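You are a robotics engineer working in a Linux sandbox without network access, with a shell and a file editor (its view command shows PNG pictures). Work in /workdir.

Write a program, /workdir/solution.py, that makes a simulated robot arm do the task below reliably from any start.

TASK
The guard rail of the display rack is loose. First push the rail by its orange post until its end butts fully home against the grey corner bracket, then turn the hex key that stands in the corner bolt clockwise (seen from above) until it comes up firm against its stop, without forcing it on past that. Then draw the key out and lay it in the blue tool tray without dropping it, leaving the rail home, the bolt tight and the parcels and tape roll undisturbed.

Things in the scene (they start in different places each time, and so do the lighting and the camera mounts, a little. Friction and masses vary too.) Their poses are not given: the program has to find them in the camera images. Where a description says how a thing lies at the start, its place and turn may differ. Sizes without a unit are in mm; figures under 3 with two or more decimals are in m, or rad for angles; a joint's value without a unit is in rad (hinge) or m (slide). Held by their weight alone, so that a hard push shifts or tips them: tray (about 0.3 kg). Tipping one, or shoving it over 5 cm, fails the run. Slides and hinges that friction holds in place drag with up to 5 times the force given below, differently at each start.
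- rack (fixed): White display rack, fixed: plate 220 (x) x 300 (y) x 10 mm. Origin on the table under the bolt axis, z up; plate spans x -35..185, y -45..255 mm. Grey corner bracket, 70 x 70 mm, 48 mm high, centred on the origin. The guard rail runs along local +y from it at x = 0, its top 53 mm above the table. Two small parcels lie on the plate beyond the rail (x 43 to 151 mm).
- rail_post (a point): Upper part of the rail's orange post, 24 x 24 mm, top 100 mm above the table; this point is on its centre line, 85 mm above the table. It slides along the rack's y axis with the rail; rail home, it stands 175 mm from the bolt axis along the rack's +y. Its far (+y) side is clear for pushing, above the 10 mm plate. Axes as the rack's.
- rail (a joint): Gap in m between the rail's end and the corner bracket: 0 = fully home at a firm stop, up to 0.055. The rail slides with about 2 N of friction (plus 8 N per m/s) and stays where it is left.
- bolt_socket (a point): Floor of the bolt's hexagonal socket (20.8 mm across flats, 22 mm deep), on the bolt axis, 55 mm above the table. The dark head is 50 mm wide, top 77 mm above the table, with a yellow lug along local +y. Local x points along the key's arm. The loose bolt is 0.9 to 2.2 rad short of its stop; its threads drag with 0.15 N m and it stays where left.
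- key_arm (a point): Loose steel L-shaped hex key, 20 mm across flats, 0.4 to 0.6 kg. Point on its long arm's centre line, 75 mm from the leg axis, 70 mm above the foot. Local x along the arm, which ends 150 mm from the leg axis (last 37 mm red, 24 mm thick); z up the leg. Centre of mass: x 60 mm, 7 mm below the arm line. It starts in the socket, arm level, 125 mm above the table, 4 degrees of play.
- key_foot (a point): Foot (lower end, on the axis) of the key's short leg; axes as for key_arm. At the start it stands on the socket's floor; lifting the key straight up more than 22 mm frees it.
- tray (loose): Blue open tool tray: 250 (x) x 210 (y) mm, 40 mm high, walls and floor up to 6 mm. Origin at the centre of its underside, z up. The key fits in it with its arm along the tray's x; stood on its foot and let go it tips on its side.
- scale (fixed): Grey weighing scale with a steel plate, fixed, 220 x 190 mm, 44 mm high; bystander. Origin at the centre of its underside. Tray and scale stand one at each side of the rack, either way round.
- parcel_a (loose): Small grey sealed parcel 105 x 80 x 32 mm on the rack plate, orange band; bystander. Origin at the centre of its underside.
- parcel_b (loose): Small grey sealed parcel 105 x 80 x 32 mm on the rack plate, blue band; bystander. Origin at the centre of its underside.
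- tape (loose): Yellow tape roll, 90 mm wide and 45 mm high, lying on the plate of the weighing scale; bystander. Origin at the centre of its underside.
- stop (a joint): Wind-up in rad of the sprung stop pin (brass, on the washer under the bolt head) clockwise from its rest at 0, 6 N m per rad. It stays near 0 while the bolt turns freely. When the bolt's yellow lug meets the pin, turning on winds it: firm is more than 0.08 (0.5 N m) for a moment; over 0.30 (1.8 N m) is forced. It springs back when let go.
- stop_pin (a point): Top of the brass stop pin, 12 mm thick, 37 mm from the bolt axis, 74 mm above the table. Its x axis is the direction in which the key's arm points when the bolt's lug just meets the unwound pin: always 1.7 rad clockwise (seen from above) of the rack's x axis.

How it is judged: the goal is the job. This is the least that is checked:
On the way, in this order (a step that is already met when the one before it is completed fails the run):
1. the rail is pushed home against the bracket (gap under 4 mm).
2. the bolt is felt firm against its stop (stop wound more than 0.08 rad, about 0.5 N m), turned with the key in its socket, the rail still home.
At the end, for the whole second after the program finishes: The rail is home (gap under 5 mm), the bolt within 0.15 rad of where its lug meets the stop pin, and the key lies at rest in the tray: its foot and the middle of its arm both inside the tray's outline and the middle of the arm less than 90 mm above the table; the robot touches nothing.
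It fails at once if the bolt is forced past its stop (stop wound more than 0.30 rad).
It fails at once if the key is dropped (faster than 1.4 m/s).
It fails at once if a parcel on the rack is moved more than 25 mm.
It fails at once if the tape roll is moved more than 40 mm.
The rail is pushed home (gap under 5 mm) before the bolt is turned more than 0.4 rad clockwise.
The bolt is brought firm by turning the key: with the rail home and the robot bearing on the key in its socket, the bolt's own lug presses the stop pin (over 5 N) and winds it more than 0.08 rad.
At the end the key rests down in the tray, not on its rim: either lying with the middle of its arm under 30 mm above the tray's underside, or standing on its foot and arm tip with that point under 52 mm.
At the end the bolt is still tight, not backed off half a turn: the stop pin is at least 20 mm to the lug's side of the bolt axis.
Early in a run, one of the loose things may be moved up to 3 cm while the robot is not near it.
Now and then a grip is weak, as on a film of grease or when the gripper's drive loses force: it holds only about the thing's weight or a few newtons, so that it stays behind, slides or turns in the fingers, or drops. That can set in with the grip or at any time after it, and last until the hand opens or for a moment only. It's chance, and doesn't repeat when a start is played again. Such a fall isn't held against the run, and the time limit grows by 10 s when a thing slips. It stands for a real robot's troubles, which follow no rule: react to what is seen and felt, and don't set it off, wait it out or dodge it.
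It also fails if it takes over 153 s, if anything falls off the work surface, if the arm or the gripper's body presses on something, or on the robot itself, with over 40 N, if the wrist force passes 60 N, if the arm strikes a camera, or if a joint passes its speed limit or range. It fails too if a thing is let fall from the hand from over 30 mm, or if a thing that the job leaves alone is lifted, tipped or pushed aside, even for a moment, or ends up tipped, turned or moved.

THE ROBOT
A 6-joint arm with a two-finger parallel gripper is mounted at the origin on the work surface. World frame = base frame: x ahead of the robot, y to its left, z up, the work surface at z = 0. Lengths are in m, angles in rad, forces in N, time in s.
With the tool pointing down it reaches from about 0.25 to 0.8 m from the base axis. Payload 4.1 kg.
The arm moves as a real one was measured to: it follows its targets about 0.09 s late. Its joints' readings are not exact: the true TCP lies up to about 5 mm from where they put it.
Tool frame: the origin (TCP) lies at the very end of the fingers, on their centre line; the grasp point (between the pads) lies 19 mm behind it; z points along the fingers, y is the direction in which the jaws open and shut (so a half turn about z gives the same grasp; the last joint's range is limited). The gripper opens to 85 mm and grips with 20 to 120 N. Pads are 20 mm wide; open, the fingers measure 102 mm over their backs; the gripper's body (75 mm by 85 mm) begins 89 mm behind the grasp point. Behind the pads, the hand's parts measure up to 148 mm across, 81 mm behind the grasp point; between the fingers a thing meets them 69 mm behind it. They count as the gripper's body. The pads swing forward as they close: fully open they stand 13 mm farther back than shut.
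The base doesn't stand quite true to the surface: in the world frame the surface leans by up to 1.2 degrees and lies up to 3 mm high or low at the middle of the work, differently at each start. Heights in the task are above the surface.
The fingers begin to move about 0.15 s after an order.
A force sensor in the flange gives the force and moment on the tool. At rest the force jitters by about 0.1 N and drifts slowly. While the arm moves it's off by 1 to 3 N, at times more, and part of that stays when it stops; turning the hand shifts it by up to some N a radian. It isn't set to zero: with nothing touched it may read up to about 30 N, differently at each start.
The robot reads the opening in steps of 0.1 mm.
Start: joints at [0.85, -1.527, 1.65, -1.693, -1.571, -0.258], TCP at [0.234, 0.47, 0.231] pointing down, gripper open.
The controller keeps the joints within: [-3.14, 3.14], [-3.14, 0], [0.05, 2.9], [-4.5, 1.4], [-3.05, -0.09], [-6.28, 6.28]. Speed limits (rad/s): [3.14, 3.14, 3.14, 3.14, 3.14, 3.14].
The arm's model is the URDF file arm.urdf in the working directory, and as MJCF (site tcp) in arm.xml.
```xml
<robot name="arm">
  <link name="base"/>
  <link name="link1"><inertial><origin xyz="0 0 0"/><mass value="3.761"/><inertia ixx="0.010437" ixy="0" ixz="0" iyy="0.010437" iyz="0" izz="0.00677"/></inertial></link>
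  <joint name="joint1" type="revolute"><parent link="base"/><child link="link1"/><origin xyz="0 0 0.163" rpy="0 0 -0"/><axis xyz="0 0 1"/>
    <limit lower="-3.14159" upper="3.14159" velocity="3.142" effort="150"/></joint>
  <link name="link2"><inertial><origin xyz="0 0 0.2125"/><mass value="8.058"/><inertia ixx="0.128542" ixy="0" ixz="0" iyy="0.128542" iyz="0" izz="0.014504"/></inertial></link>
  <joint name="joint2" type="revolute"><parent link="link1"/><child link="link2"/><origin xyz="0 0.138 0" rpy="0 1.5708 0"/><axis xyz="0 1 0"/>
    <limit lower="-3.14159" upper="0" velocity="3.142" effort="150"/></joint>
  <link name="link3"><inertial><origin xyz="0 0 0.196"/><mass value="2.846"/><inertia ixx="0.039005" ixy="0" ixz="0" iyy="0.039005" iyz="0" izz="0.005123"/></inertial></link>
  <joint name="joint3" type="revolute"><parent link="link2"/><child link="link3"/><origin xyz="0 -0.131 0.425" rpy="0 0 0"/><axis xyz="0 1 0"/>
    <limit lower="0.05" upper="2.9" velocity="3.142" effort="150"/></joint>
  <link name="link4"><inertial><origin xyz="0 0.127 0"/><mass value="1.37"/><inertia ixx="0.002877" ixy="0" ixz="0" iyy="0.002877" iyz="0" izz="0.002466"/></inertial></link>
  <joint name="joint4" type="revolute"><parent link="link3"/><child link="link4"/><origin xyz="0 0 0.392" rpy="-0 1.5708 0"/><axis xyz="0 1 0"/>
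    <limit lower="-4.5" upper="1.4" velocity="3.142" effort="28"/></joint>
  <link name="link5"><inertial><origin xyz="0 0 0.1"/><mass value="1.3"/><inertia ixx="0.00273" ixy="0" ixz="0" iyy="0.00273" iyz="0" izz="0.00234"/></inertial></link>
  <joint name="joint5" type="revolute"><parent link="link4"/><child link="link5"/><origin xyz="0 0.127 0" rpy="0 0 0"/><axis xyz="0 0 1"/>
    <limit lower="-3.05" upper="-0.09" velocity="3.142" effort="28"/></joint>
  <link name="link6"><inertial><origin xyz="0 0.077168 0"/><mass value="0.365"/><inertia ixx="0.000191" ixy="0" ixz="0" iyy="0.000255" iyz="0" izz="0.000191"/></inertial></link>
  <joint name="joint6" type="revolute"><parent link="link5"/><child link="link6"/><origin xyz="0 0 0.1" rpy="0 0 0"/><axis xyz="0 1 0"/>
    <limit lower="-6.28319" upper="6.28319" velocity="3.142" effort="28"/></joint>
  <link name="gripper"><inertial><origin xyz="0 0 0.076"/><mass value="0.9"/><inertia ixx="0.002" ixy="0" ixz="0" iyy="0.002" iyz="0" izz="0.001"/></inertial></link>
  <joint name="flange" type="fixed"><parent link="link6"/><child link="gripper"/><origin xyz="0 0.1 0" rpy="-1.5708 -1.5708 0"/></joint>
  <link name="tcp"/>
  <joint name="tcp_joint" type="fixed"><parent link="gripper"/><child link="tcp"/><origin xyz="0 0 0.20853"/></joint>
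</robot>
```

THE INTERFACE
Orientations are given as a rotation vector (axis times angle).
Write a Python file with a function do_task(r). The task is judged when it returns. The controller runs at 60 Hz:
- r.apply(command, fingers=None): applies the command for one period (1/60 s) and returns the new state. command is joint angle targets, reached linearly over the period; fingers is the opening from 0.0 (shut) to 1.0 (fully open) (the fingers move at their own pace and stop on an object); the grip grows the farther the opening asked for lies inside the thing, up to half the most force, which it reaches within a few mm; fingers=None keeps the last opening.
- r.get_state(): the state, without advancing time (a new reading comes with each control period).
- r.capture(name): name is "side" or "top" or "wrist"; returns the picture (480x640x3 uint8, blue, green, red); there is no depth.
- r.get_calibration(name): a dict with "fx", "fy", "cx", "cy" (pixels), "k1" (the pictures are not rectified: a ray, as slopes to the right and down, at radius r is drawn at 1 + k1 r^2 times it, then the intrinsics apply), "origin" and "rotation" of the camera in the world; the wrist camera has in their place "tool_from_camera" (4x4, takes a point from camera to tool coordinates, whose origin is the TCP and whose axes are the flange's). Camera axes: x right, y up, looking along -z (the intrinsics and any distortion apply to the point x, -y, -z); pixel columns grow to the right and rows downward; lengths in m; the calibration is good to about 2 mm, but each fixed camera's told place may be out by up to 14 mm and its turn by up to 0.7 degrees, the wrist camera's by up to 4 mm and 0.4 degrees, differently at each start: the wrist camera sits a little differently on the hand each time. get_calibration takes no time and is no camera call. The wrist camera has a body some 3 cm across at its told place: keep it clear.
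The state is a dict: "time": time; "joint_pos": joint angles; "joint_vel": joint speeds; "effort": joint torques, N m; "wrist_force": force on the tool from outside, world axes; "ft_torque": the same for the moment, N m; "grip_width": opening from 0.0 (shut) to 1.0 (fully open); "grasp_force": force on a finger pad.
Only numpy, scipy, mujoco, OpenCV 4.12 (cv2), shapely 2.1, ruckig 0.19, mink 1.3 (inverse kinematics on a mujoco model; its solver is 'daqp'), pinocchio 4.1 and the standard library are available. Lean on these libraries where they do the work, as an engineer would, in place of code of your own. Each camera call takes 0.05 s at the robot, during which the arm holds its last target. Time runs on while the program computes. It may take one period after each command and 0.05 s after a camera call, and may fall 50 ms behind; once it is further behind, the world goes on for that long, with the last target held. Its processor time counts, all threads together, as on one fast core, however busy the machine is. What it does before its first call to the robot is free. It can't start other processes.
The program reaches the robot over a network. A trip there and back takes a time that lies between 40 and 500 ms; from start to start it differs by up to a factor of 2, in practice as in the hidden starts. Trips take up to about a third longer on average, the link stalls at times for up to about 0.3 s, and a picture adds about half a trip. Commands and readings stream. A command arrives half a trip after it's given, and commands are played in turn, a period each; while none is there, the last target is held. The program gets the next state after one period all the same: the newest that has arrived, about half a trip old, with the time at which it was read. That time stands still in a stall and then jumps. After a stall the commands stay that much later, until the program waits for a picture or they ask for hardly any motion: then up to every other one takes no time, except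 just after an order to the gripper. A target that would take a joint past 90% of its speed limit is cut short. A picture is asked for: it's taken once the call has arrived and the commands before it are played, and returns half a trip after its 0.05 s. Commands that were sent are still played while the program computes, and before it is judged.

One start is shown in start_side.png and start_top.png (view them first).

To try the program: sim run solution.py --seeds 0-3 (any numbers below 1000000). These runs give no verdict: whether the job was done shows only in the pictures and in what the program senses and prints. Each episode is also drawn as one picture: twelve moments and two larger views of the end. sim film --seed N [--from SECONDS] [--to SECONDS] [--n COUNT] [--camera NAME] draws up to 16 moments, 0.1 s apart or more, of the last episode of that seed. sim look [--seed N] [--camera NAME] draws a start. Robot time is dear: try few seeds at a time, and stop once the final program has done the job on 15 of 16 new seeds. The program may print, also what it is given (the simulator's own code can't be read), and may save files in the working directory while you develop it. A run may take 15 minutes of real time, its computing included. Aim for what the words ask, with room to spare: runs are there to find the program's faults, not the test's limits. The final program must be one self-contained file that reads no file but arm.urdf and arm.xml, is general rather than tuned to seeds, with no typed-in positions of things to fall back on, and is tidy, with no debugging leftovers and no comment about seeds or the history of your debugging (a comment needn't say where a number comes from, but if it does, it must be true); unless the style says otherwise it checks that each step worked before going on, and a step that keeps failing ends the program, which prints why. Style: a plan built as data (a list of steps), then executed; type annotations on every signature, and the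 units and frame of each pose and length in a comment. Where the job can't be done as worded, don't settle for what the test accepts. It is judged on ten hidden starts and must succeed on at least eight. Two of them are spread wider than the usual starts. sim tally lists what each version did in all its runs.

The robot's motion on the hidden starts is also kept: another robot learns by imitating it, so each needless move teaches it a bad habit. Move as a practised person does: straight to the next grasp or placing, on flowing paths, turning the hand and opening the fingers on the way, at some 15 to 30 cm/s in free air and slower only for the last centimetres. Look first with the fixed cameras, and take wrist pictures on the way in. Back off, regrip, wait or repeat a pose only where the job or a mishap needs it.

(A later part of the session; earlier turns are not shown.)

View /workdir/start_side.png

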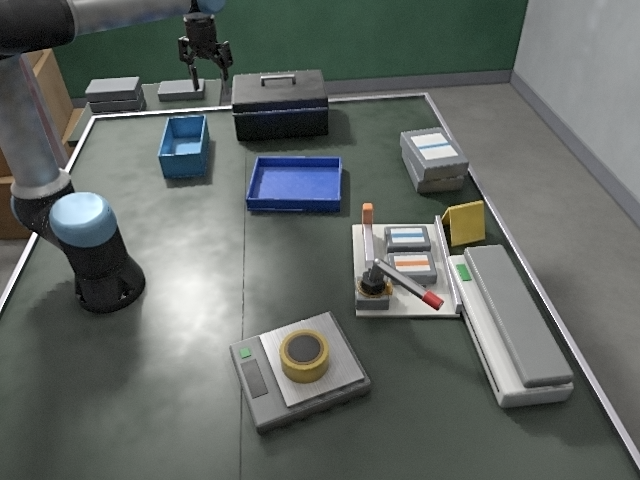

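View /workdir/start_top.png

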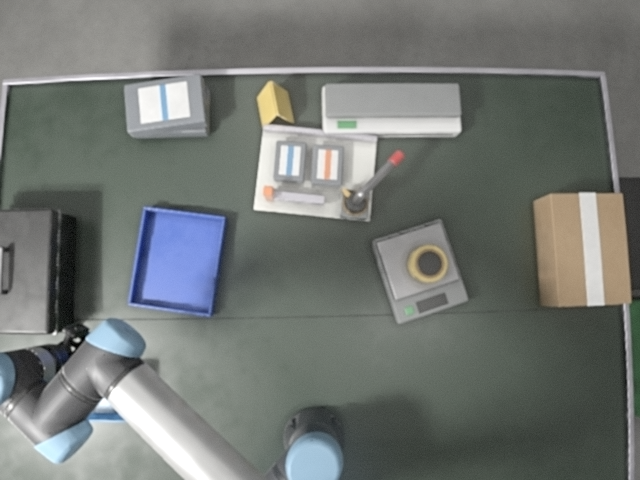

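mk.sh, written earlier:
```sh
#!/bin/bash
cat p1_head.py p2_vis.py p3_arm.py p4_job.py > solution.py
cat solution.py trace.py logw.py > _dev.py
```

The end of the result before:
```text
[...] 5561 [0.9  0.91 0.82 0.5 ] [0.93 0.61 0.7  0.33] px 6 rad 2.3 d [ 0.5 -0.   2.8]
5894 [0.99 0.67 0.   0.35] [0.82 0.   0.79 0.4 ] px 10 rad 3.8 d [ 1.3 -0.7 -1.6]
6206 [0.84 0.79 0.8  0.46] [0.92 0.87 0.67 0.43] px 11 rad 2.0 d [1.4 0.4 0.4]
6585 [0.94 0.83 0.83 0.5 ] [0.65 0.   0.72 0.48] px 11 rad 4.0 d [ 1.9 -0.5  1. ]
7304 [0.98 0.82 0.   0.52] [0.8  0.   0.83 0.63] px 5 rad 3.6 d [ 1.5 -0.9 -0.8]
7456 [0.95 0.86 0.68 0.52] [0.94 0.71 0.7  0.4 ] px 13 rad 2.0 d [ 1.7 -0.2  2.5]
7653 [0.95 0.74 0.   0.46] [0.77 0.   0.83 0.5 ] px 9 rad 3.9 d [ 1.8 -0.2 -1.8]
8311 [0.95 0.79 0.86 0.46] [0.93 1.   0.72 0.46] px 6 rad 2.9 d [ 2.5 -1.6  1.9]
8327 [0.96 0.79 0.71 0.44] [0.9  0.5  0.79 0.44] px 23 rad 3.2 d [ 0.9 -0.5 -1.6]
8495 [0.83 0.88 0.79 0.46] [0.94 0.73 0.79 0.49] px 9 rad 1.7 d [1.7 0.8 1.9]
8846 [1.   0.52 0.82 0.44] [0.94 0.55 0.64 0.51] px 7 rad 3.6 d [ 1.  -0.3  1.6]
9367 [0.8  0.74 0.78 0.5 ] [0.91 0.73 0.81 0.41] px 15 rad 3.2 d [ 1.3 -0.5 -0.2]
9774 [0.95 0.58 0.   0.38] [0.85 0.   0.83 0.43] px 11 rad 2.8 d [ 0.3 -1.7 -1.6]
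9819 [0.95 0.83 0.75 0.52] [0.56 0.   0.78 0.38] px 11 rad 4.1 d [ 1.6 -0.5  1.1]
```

```bash
cd /workdir; cat > t.py <<'E'
exec(open('dev.py').read())
D=[]
for f in sorted(glob.glob('data/r*.pkl')):
    V=views(f[6:10])[:3];g=find_rack(V[0])
    r,_=fit_rack(V[1],g,48,place=.015,height=.005,yaw=.04,lean=.012);r,m=fit_rack(V[1],replace(r,pose=r.pose*[1,1,1,1,.5,.5],key_sag=.16),4,place=.005,height=.005,yaw=.02,lean=.006)
    x,y,_=r.local(V[2].on_level(V[2].blobs("red",36,200)[0].mean(0),r.pose[2]+SAGGED_SLEEVE[2]));D.append((V[2],replace(r,gap=0,key_angle=np.arctan2(y,x))))
S=RACK_PARTS['sleeve']
for dx in(0,.0015,.003,None):
    RACK_PARTS['sleeve']=replace(S,corners=SLEEVE+[dx,0,0]) if dx is not None else replace(S,usable=lambda p:np.zeros(len(p),bool))
    o=[]
    for v,r in D:
        r2,m=fit_rack(v,r,12,place=.002,height=.002,yaw=.006,lean=.002);o.append([*(1e3*r.local(r2.pose[:3])),r2.key_sag,m['sleeve'],m['plate'],m['washer']])
    o=np.array(o);print(dx,'mean',o.mean(0).round(2),'sd',o.std(0).round(2),'min sleeve',o[:,4].min().round(2))
E
python t.py; grep -n 'matched\["sleeve"\]' p4_job.py; python -c "import ast;ast.parse(open('solution.py').read())"; awk 'length>120' solution.py
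```

```text
0 mean [ 1.32 -0.44  0.79  0.17  0.73  0.86  0.47] sd [0.74 0.61 1.76 0.   0.11 0.14 0.07] min sleeve 0.46
0.0015 mean [ 1.29 -0.42  0.82  0.16  0.69  0.87  0.45] sd [0.8  0.68 1.82 0.01 0.09 0.13 0.08] min sleeve 0.48
0.003 mean [ 1.18 -0.42  0.81  0.16  0.65  0.87  0.46] sd [0.57 0.61 1.7  0.   0.09 0.13 0.07] min sleeve 0.44
None mean [ 1.41 -0.48  1.    0.16  0.    0.89  0.47] sd [0.63 0.65 1.66 0.   0.   0.09 0.07] min sleeve 0.0
149:        if matched["sleeve"] > 0.4 and upright:
```

```bash
cd /workdir; sed -i 's/matched\["sleeve"\] > 0.4 and/matched["sleeve"] > 0.25 and/' p4_job.py; ./mk.sh; md5sum solution.py; sim run solution.py --seeds 2000-2007
```

```text
9e8c00de6a75ef15793d3dcb05a06693  solution.py
seed 2000: ran (28.07 s, 0.67 s of it while the program computed)
  peaks (forces smoothed over 0.04 s; joint_speed as a share of its limit): {'wrist_N': 24.13, 'joint_speed': 0.31}
  printed:
    Done after 26.4 s: rail home, bolt tight, key in the tray.
seed 2001: ran (27.32 s, 0.41 s of it while the program computed)
  peaks (forces smoothed over 0.04 s; joint_speed as a share of its limit): {'wrist_N': 31.59, 'joint_speed': 0.55}
  printed:
    Done after 25.6 s: rail home, bolt tight, key in the tray.
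seed 2002: ran (28.14 s, 0.55 s of it while the program computed)
  peaks (forces smoothed over 0.04 s; joint_speed as a share of its limit): {'wrist_N': 28.59, 'joint_speed': 0.34}
  printed:
    Done after 26.5 s: rail home, bolt tight, key in the tray.
seed 2003: ran (29.93 s, 0.57 s of it while the program computed)
  peaks (forces smoothed over 0.04 s; joint_speed as a share of its limit): {'wrist_N': 33.66, 'joint_speed': 0.5}
  printed:
    Done after 28.1 s: rail home, bolt tight, key in the tray.
seed 2004: ran (29.23 s, 0.42 s of it while the program computed)
  peaks (forces smoothed over 0.04 s; joint_speed as a share of its limit): {'wrist_N': 29.49, 'joint_speed': 0.6}
  printed:
    Done after 27.4 s: rail home, bolt tight, key in the tray.
seed 2005: ran (28.94 s, 0.56 s of it while the program computed)
  peaks (forces smoothed over 0.04 s; joint_speed as a share of its limit): {'wrist_N': 27.12, 'joint_speed': 0.55}
  printed:
    Done after 27.2 s: rail home, bolt tight, key in the tray.
seed 2006: ran (29.67 s, 0.63 s of it while the program computed)
  peaks (forces smoothed over 0.04 s; joint_speed as a share of its limit): {'wrist_N': 24.64, 'joint_speed': 0.37}
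  printed:
    Done after 27.9 s: rail home, bolt tight, key in the tray.
seed 2007: ran (30.27 s, 0.56 s of it while the program computed)
  peaks (forces smoothed over 0.04 s; joint_speed as a share of its limit): {'wrist_N': 30.8, 'joint_speed': 0.3}
  printed:
    Done after 28.4 s: rail home, bolt tight, key in the tray.
seed 2000 drawn, picture: /workdir/pics/film_61_2000.png
seed 2001 drawn, picture: /workdir/pics/film_61_2001.png
seed 2002 drawn, picture: /workdir/pics/film_61_2002.png
seed 2003 drawn, picture: /workdir/pics/film_61_2003.png
seed 2004 drawn, picture: /workdir/pics/film_61_2004.png
seed 2005 drawn, picture: /workdir/pics/film_61_2005.png
seed 2006 drawn, picture: /workdir/pics/film_61_2006.png
seed 2007 drawn, picture: /workdir/pics/film_61_2007.png
8 run
```

```bash
cd /workdir; sim run solution.py --seeds 2008-2015 | grep -v drawn; cat > ends.py <<'E'
import cv2,glob,numpy as np
for n,ss in(('a',range(2000,2008)),('b',range(2008,2016))):
    o=[]
    for s in ss:
        im=cv2.imread(sorted(glob.glob(f'pics/film_*_{s}.png'))[-1]);w=cv2.resize(im[675:,:600],(440,330));t=cv2.resize(im[675:,600:][90:290,150:450],(495,330),interpolation=cv2.INTER_CUBIC)
        x=np.hstack([w,t]);cv2.putText(x,str(s),(5,320),0,.7,(0,255,255),2);o.append(x)
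    cv2.imwrite(f'pics/ends_{n}.png',np.vstack([np.hstack(o[i:i+2]) for i in range(0,8,2)]))
E
python ends.py; sim film --seed 2003 --from 23.5 --to 27.5 --n 12 --camera wrist
```

View /workdir/pics/ends_a.png

View /workdir/pics/ends_b.png

```text
seed 2008: ran (28.72 s, 0.5 s of it while the program computed)
  peaks (forces smoothed over 0.04 s; joint_speed as a share of its limit): {'wrist_N': 24.62, 'joint_speed': 0.31}
  printed:
    Done after 27.0 s: rail home, bolt tight, key in the tray.
seed 2009: ran (31.27 s, 0.57 s of it while the program computed)
  peaks (forces smoothed over 0.04 s; joint_speed as a share of its limit): {'wrist_N': 53.82, 'joint_speed': 0.3}
  printed:
    Done after 29.4 s: rail home, bolt tight, key in the tray.
seed 2010: ran (29.24 s, 0.42 s of it while the program computed)
  peaks (forces smoothed over 0.04 s; joint_speed as a share of its limit): {'wrist_N': 26.18, 'joint_speed': 0.53}
  printed:
    Done after 27.5 s: rail home, bolt tight, key in the tray.
seed 2011: ran (29.12 s, 0.49 s of it while the program computed)
  peaks (forces smoothed over 0.04 s; joint_speed as a share of its limit): {'wrist_N': 28.68, 'joint_speed': 0.52}
  printed:
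    Done after 27.3 s: rail home, bolt tight, key in the tray.
seed 2012: ran (30.37 s, 0.41 s of it while the program computed)
  peaks (forces smoothed over 0.04 s; joint_speed as a share of its limit): {'wrist_N': 30.94, 'joint_speed': 0.3}
  printed:
    Done after 28.6 s: rail home, bolt tight, key in the tray.
seed 2013: ran (40.52 s, 0.62 s of it while the program computed)
  peaks (forces smoothed over 0.04 s; joint_speed as a share of its limit): {'wrist_N': 44.36, 'joint_speed': 0.4}
  printed:
    19.0 s: could not tighten the bolt: no firm stop: only 0.49 N m above the threads' drag
    Done after 38.7 s: rail home, bolt tight, key in the tray.
seed 2014: ran (31.09 s, 0.65 s of it while the program computed)
  peaks (forces smoothed over 0.04 s; joint_speed as a share of its limit): {'wrist_N': 25.87, 'joint_speed': 0.3}
  printed:
    Done after 29.3 s: rail home, bolt tight, key in the tray.
seed 2015: ran (28.52 s, 0.41 s of it while the program computed)
  peaks (forces smoothed over 0.04 s; joint_speed as a share of its limit): {'wrist_N': 38.64, 'joint_speed': 0.52}
  printed:
    Done after 26.7 s: rail home, bolt tight, key in the tray.
8 run
picture: /workdir/pics/part_2_2003.png
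```

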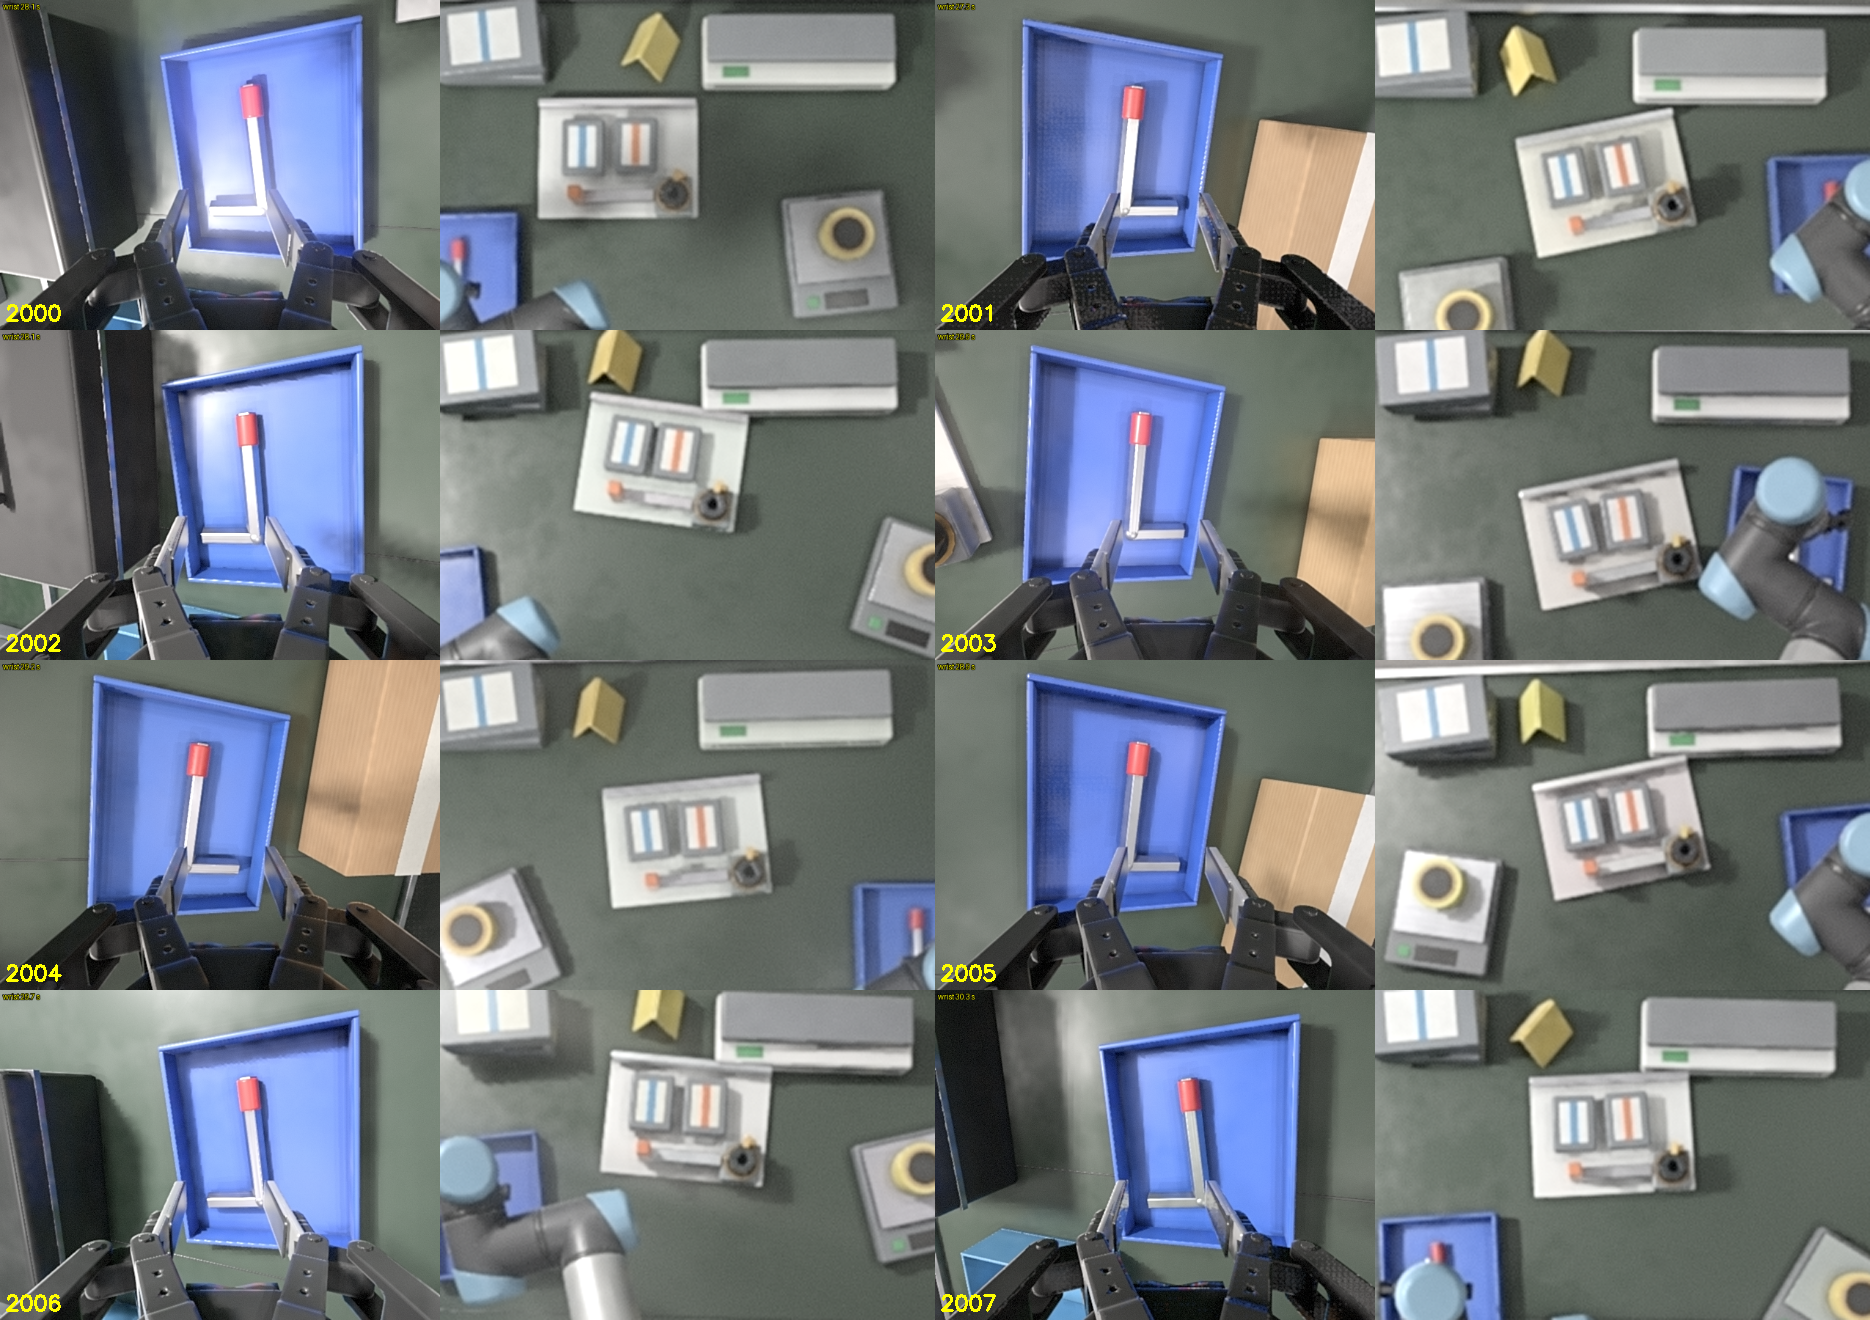

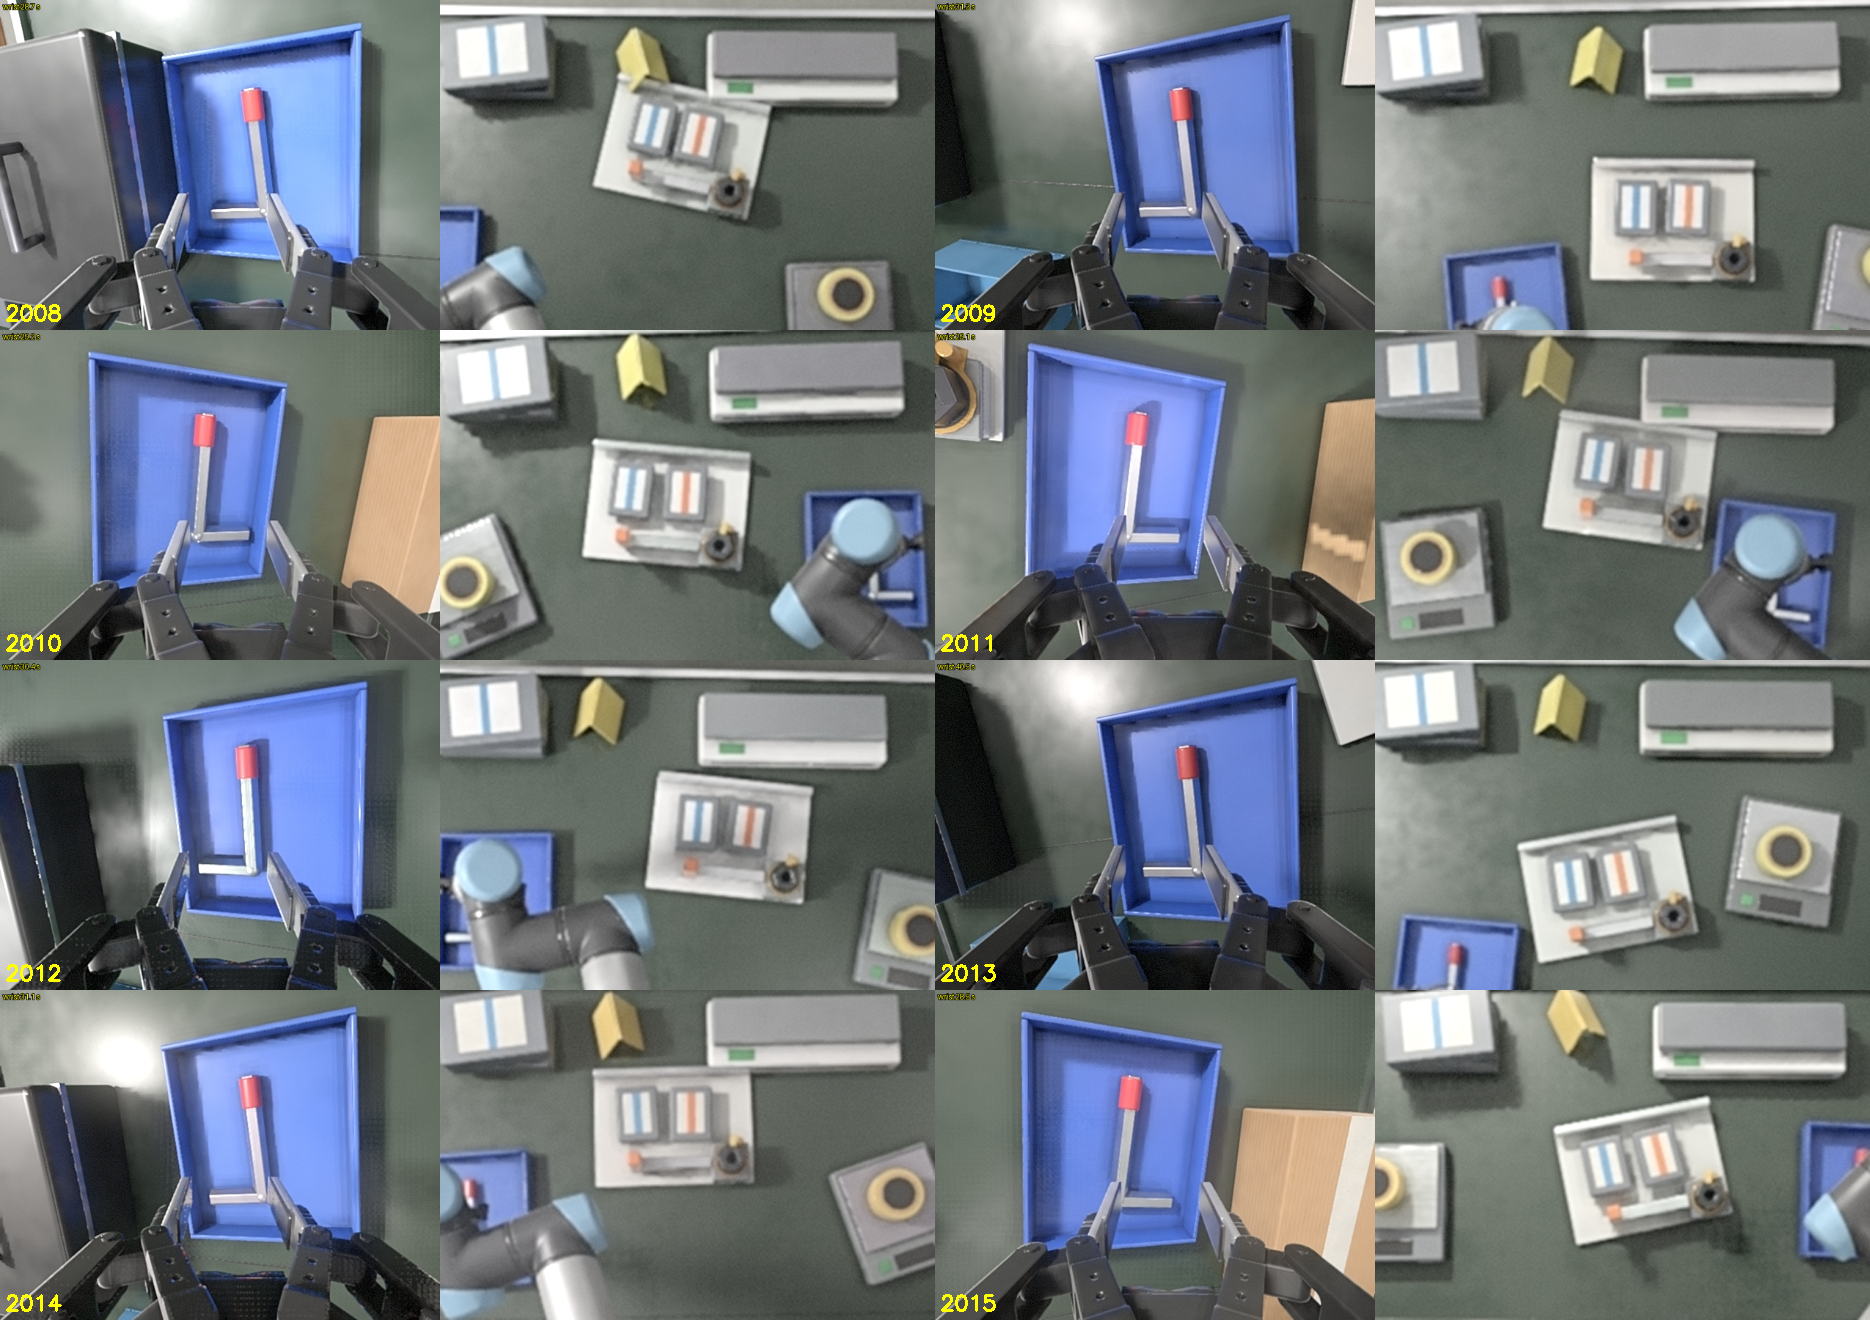

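```bash
cd /workdir; sim run _dev.py --seeds 2009,2013 | tee out.txt; T=($(grep tag out.txt | awk '{print $2}')); python curve.py ${T[@]}; python plot.py ${T[0]}; cp pics/z.png pics/z2.png; python plot.py ${T[1]}
```

View /workdir/pics/z2.png

View /workdir/pics/z.png

```text
seed 2009: ran (31.08 s, 0.41 s of it while the program computed)
  peaks (forces smoothed over 0.04 s; joint_speed as a share of its limit): {'wrist_N': 48.9, 'joint_speed': 0.3}
  printed:
    0.0 survey tray [0.3622 0.2575 0.0007 0.0926 0.     0.    ] held None doubt 0.0
    4.0 look_at_rack [ 0.4536 -0.183   0.001  -0.0258  0.0088 -0.0005] gap 0.0339 ang 0.153 sag 0.161 rise 0.0000 socket cam [ 0.0034 -0.0001 -0.0012]
    8.1 push_rail at -3.5mm
    10.9 find_key [ 0.4551 -0.1836  0.0019 -0.028   0.0096 -0.0003] gap -0.0014 ang 0.133 sag 0.169 rise -0.0000 socket cam [ 0.0034 -0.0001 -0.0012]
    17.2 tighten reached -2.101 slack -1.838 F 6.3
    21.8 look_at_tray tray [0.3561 0.2214 0.0065 0.1002 0.0136 0.0013] held [-0.054   0.0001  0.0275  0.0042  0.2318  0.001 ] doubt 0.00804718233861576
    25.9 set_key_down touch 1.0mm
    29.2 release_key [-0.0742  0.0193  0.0147 -0.0554]
    Done after 29.2 s: rail home, bolt tight, key in the tray.
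    tag 5729
seed 2013: ran (37.85 s, 0.68 s of it while the program computed)
  peaks (forces smoothed over 0.04 s; joint_speed as a share of its limit): {'wrist_N': 42.68, 'joint_speed': 0.4}
  printed:
    0.0 survey tray [ 0.3331  0.3129  0.     -0.0903  0.     -0.    ] held None doubt 0.0
    3.6 look_at_rack [ 0.4559 -0.0896  0.0013  0.2023  0.0117 -0.0026] gap 0.0501 ang 0.371 sag 0.169 rise -0.0001 socket cam [ 0.0018 -0.0035 -0.0017]
    8.9 push_rail at -5.7mm
    11.7 find_key [ 0.4548 -0.0891  0.0026  0.2007  0.0119 -0.0025] gap -0.0005 ang 0.382 sag 0.173 rise -0.0001 socket cam [ 0.0018 -0.0035 -0.0017]
    18.4 tighten reached -2.097 slack -1.833 F 38.1
    18.4 s: could not carry the key to the tray: the key is stuck
    21.5 find_key [ 0.4555 -0.0969  0.0007  0.1975  0.0119 -0.0022] gap -0.0005 ang -1.742 sag 0.191 rise -0.0006 socket cam [ 0.0018 -0.0035 -0.0017]
    28.3 look_at_tray tray [ 0.3227  0.3028  0.005  -0.0728  0.0115 -0.0046] held [-0.0594 -0.0008  0.0235  0.0425  0.1558 -0.0116] doubt 0.00468720531315152
    32.6 set_key_down touch -2.7mm
    36.0 release_key [-0.07    0.0056  0.0025  0.0356]
    Done after 36.0 s: rail home, bolt tight, key in the tray.
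    tag 4959
seed 2009 drawn, picture: /workdir/pics/film_71_2009.png
seed 2013 drawn, picture: /workdir/pics/film_71_2013.png
2 run
            -1.70 -1.75 -1.80 -1.85 -1.90 -1.95 -2.00 -2.05 -2.10 -2.15 -2.20 -2.25 -2.30 -2.35
5729 -0.09  0.00  0.01 -0.00  0.09  0.24  0.38  0.52  0.62  0.68                               peak 0.74 slope 0.07 M [2.6 1.6] Fz -6
4959  0.38 -0.01  0.01  0.01  0.12  0.30  0.41  0.53  0.64  0.14                               peak 0.74 slope 0.03 M [0.1 0.3] Fz -1
```

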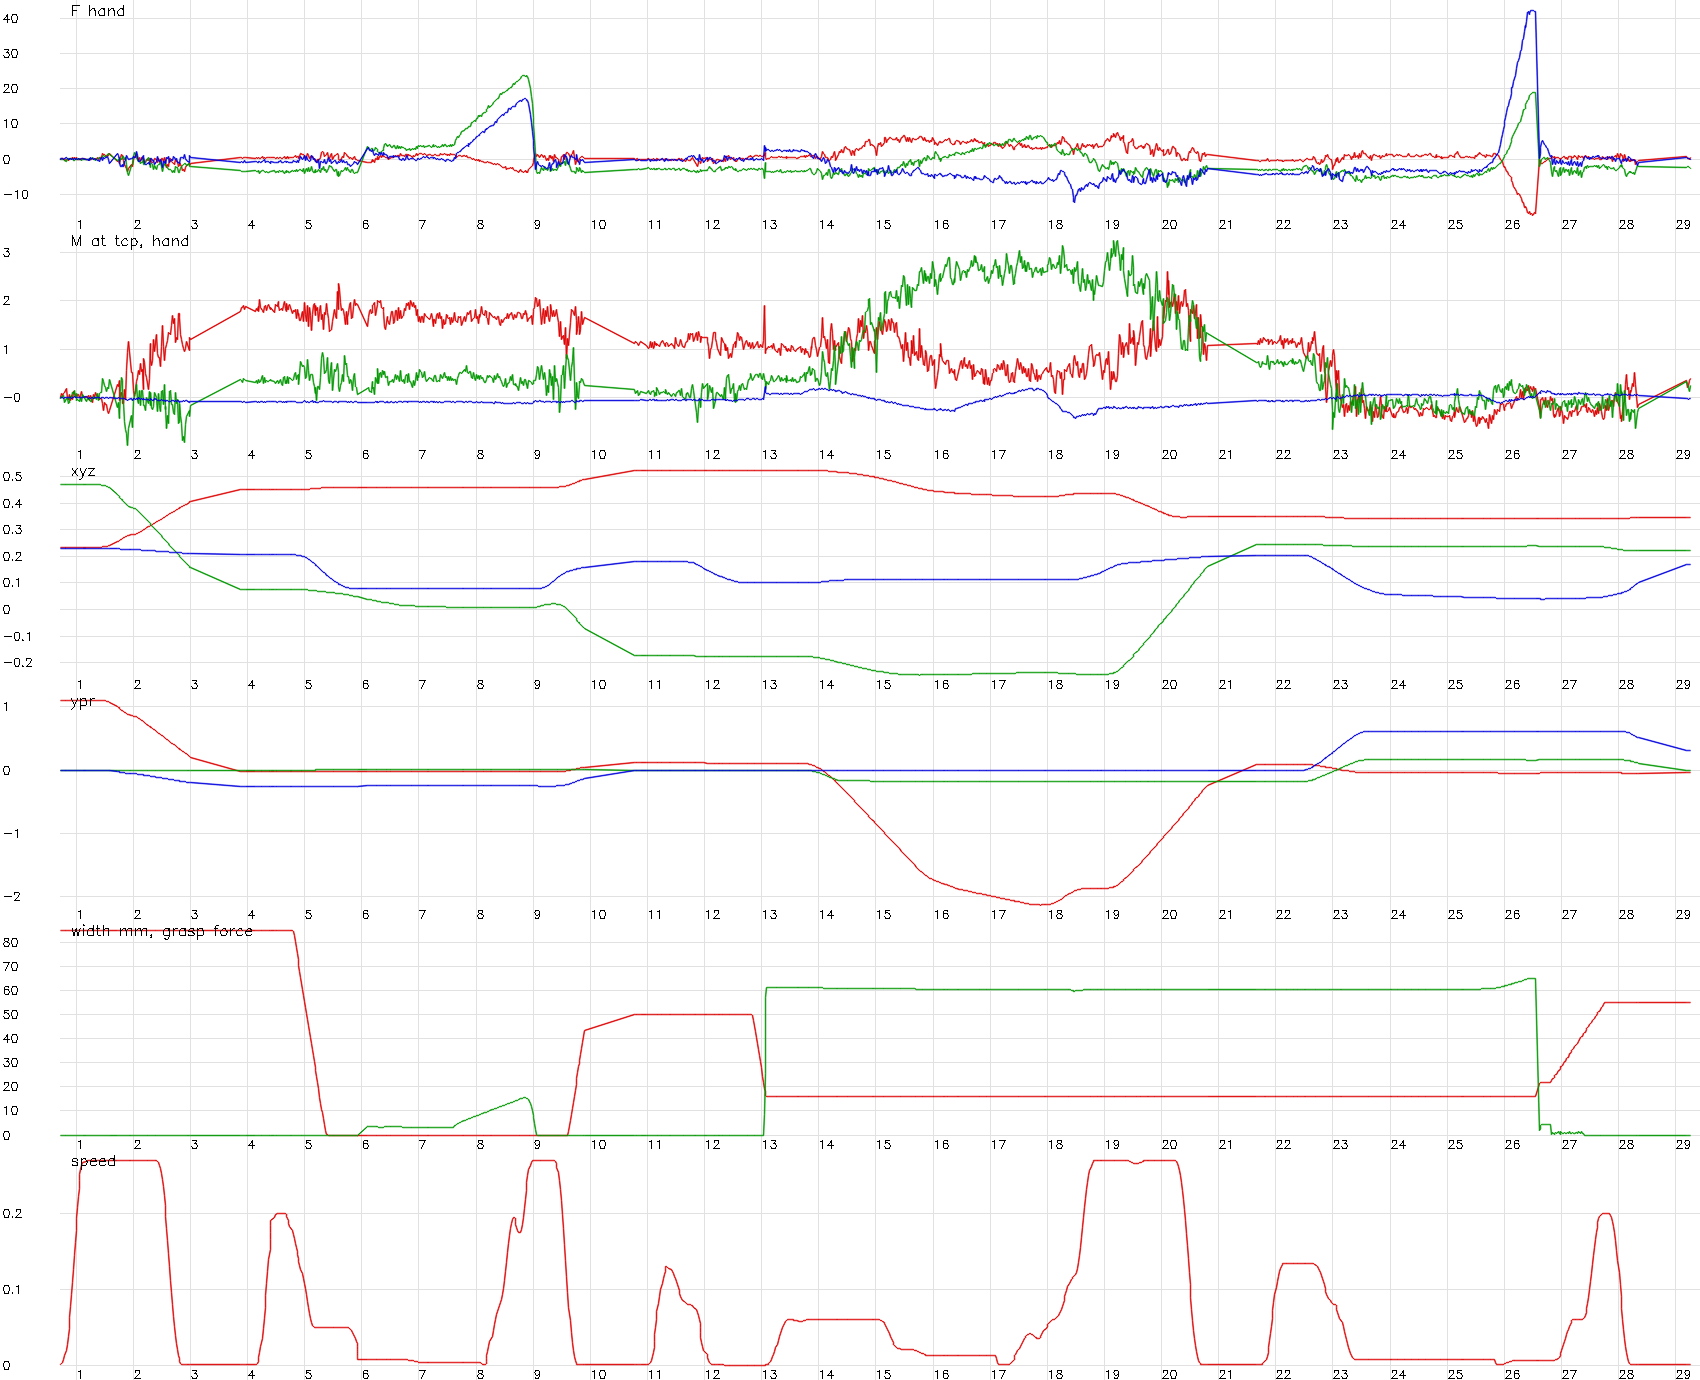

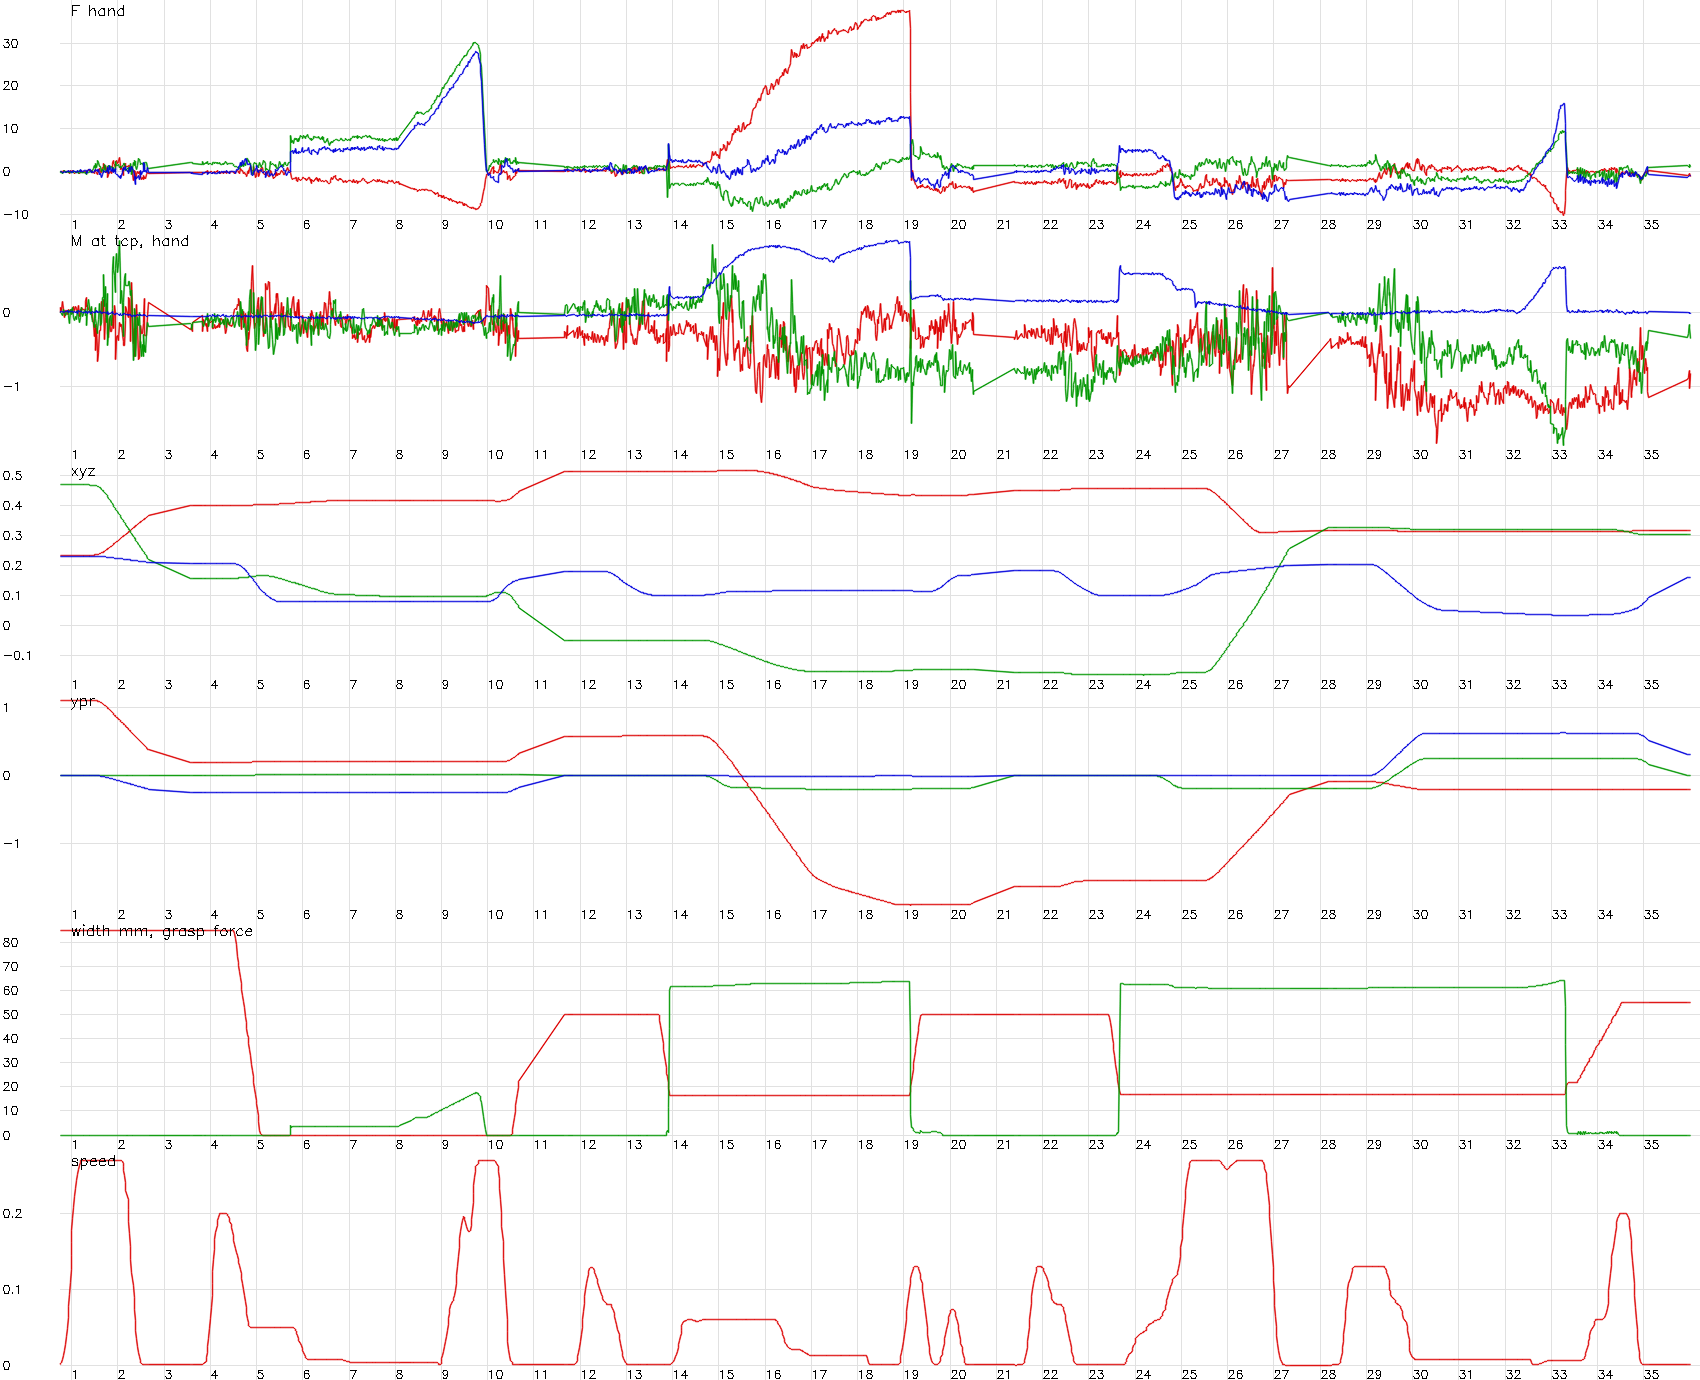

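```bash
cd /workdir; cat > t.py <<'E'
exec(open('dev.py').read())
S=pickle.load(open('data/r4959.pkl','rb'))['shots'];c=S[1][3];im=S[1][1]
view = View(im, c, c["tool_from_camera"])
pads = [Part(pad_corners(side, FULL_OPENING), lambda shift: frame(*-shift), "light",
                 lambda points: points[:, 2] > -PAD_SETBACK - 0.8 * PAD_LENGTH, either_way=True) for side in (1, -1)]
o=[]
for z in (-.004,-.002,0,.002,.004):
    s,m=fit_outlines(view, pads, np.array([0,0,z]), np.full(3, 0.003), 16);print(z,s,m)
o.append(draw(im,view,pads,wrist_camera_shift(im,c),3)[800:1250,300:1700])
V=views('4959');g=find_rack(V[0]);r,_=fit_rack(V[1],g,48,place=.015,height=.005,yaw=.04,lean=.012)
for i,a in((2,.382),(3,-1.742)):
    r2,m=fit_rack(V[i],replace(r,gap=0,key_angle=a),12,place=.002,height=.002,yaw=.006,lean=.002,sag=.05);print(r2.pose,m)
    o.append(draw(V[i].im,V[i],RACK_PARTS.values(),np.r_[r2.pose,0,r2.key_angle,r2.key_sag,0],2)[100:900,300:1000])
cv2.imwrite('pics/z.png',np.vstack([o[0],np.hstack(o[1:])]))
E
python t.py
```

View /workdir/pics/z.png

```text
-0.004 [ 0.0006 -0.0024 -0.0067] [0.45454545454545453, 0.3225806451612903]
-0.002 [ 0.0018 -0.0035 -0.0017] [0.4117647058823529, 0.47058823529411764]
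0 [ 0.0019 -0.0035  0.0001] [0.37142857142857144, 0.4117647058823529]
0.002 [ 0.0019 -0.0036  0.0021] [0.3888888888888889, 0.4411764705882353]
0.004 [ 0.002  -0.0036  0.005 ] [0.4722222222222222, 0.4857142857142857]
[ 0.4551 -0.0891  0.0029  0.2009  0.0167 -0.0031] {'plate': 0.92, 'post': 0.8, 'sleeve': 0.7954545454545454, 'washer': 0.5}
[ 0.4553 -0.0968  0.0001  0.1985  0.0164 -0.0029] {'plate': 0.8695652173913043, 'post': 0.0, 'sleeve': 0.7446808510638298, 'washer': 0.4375}
```

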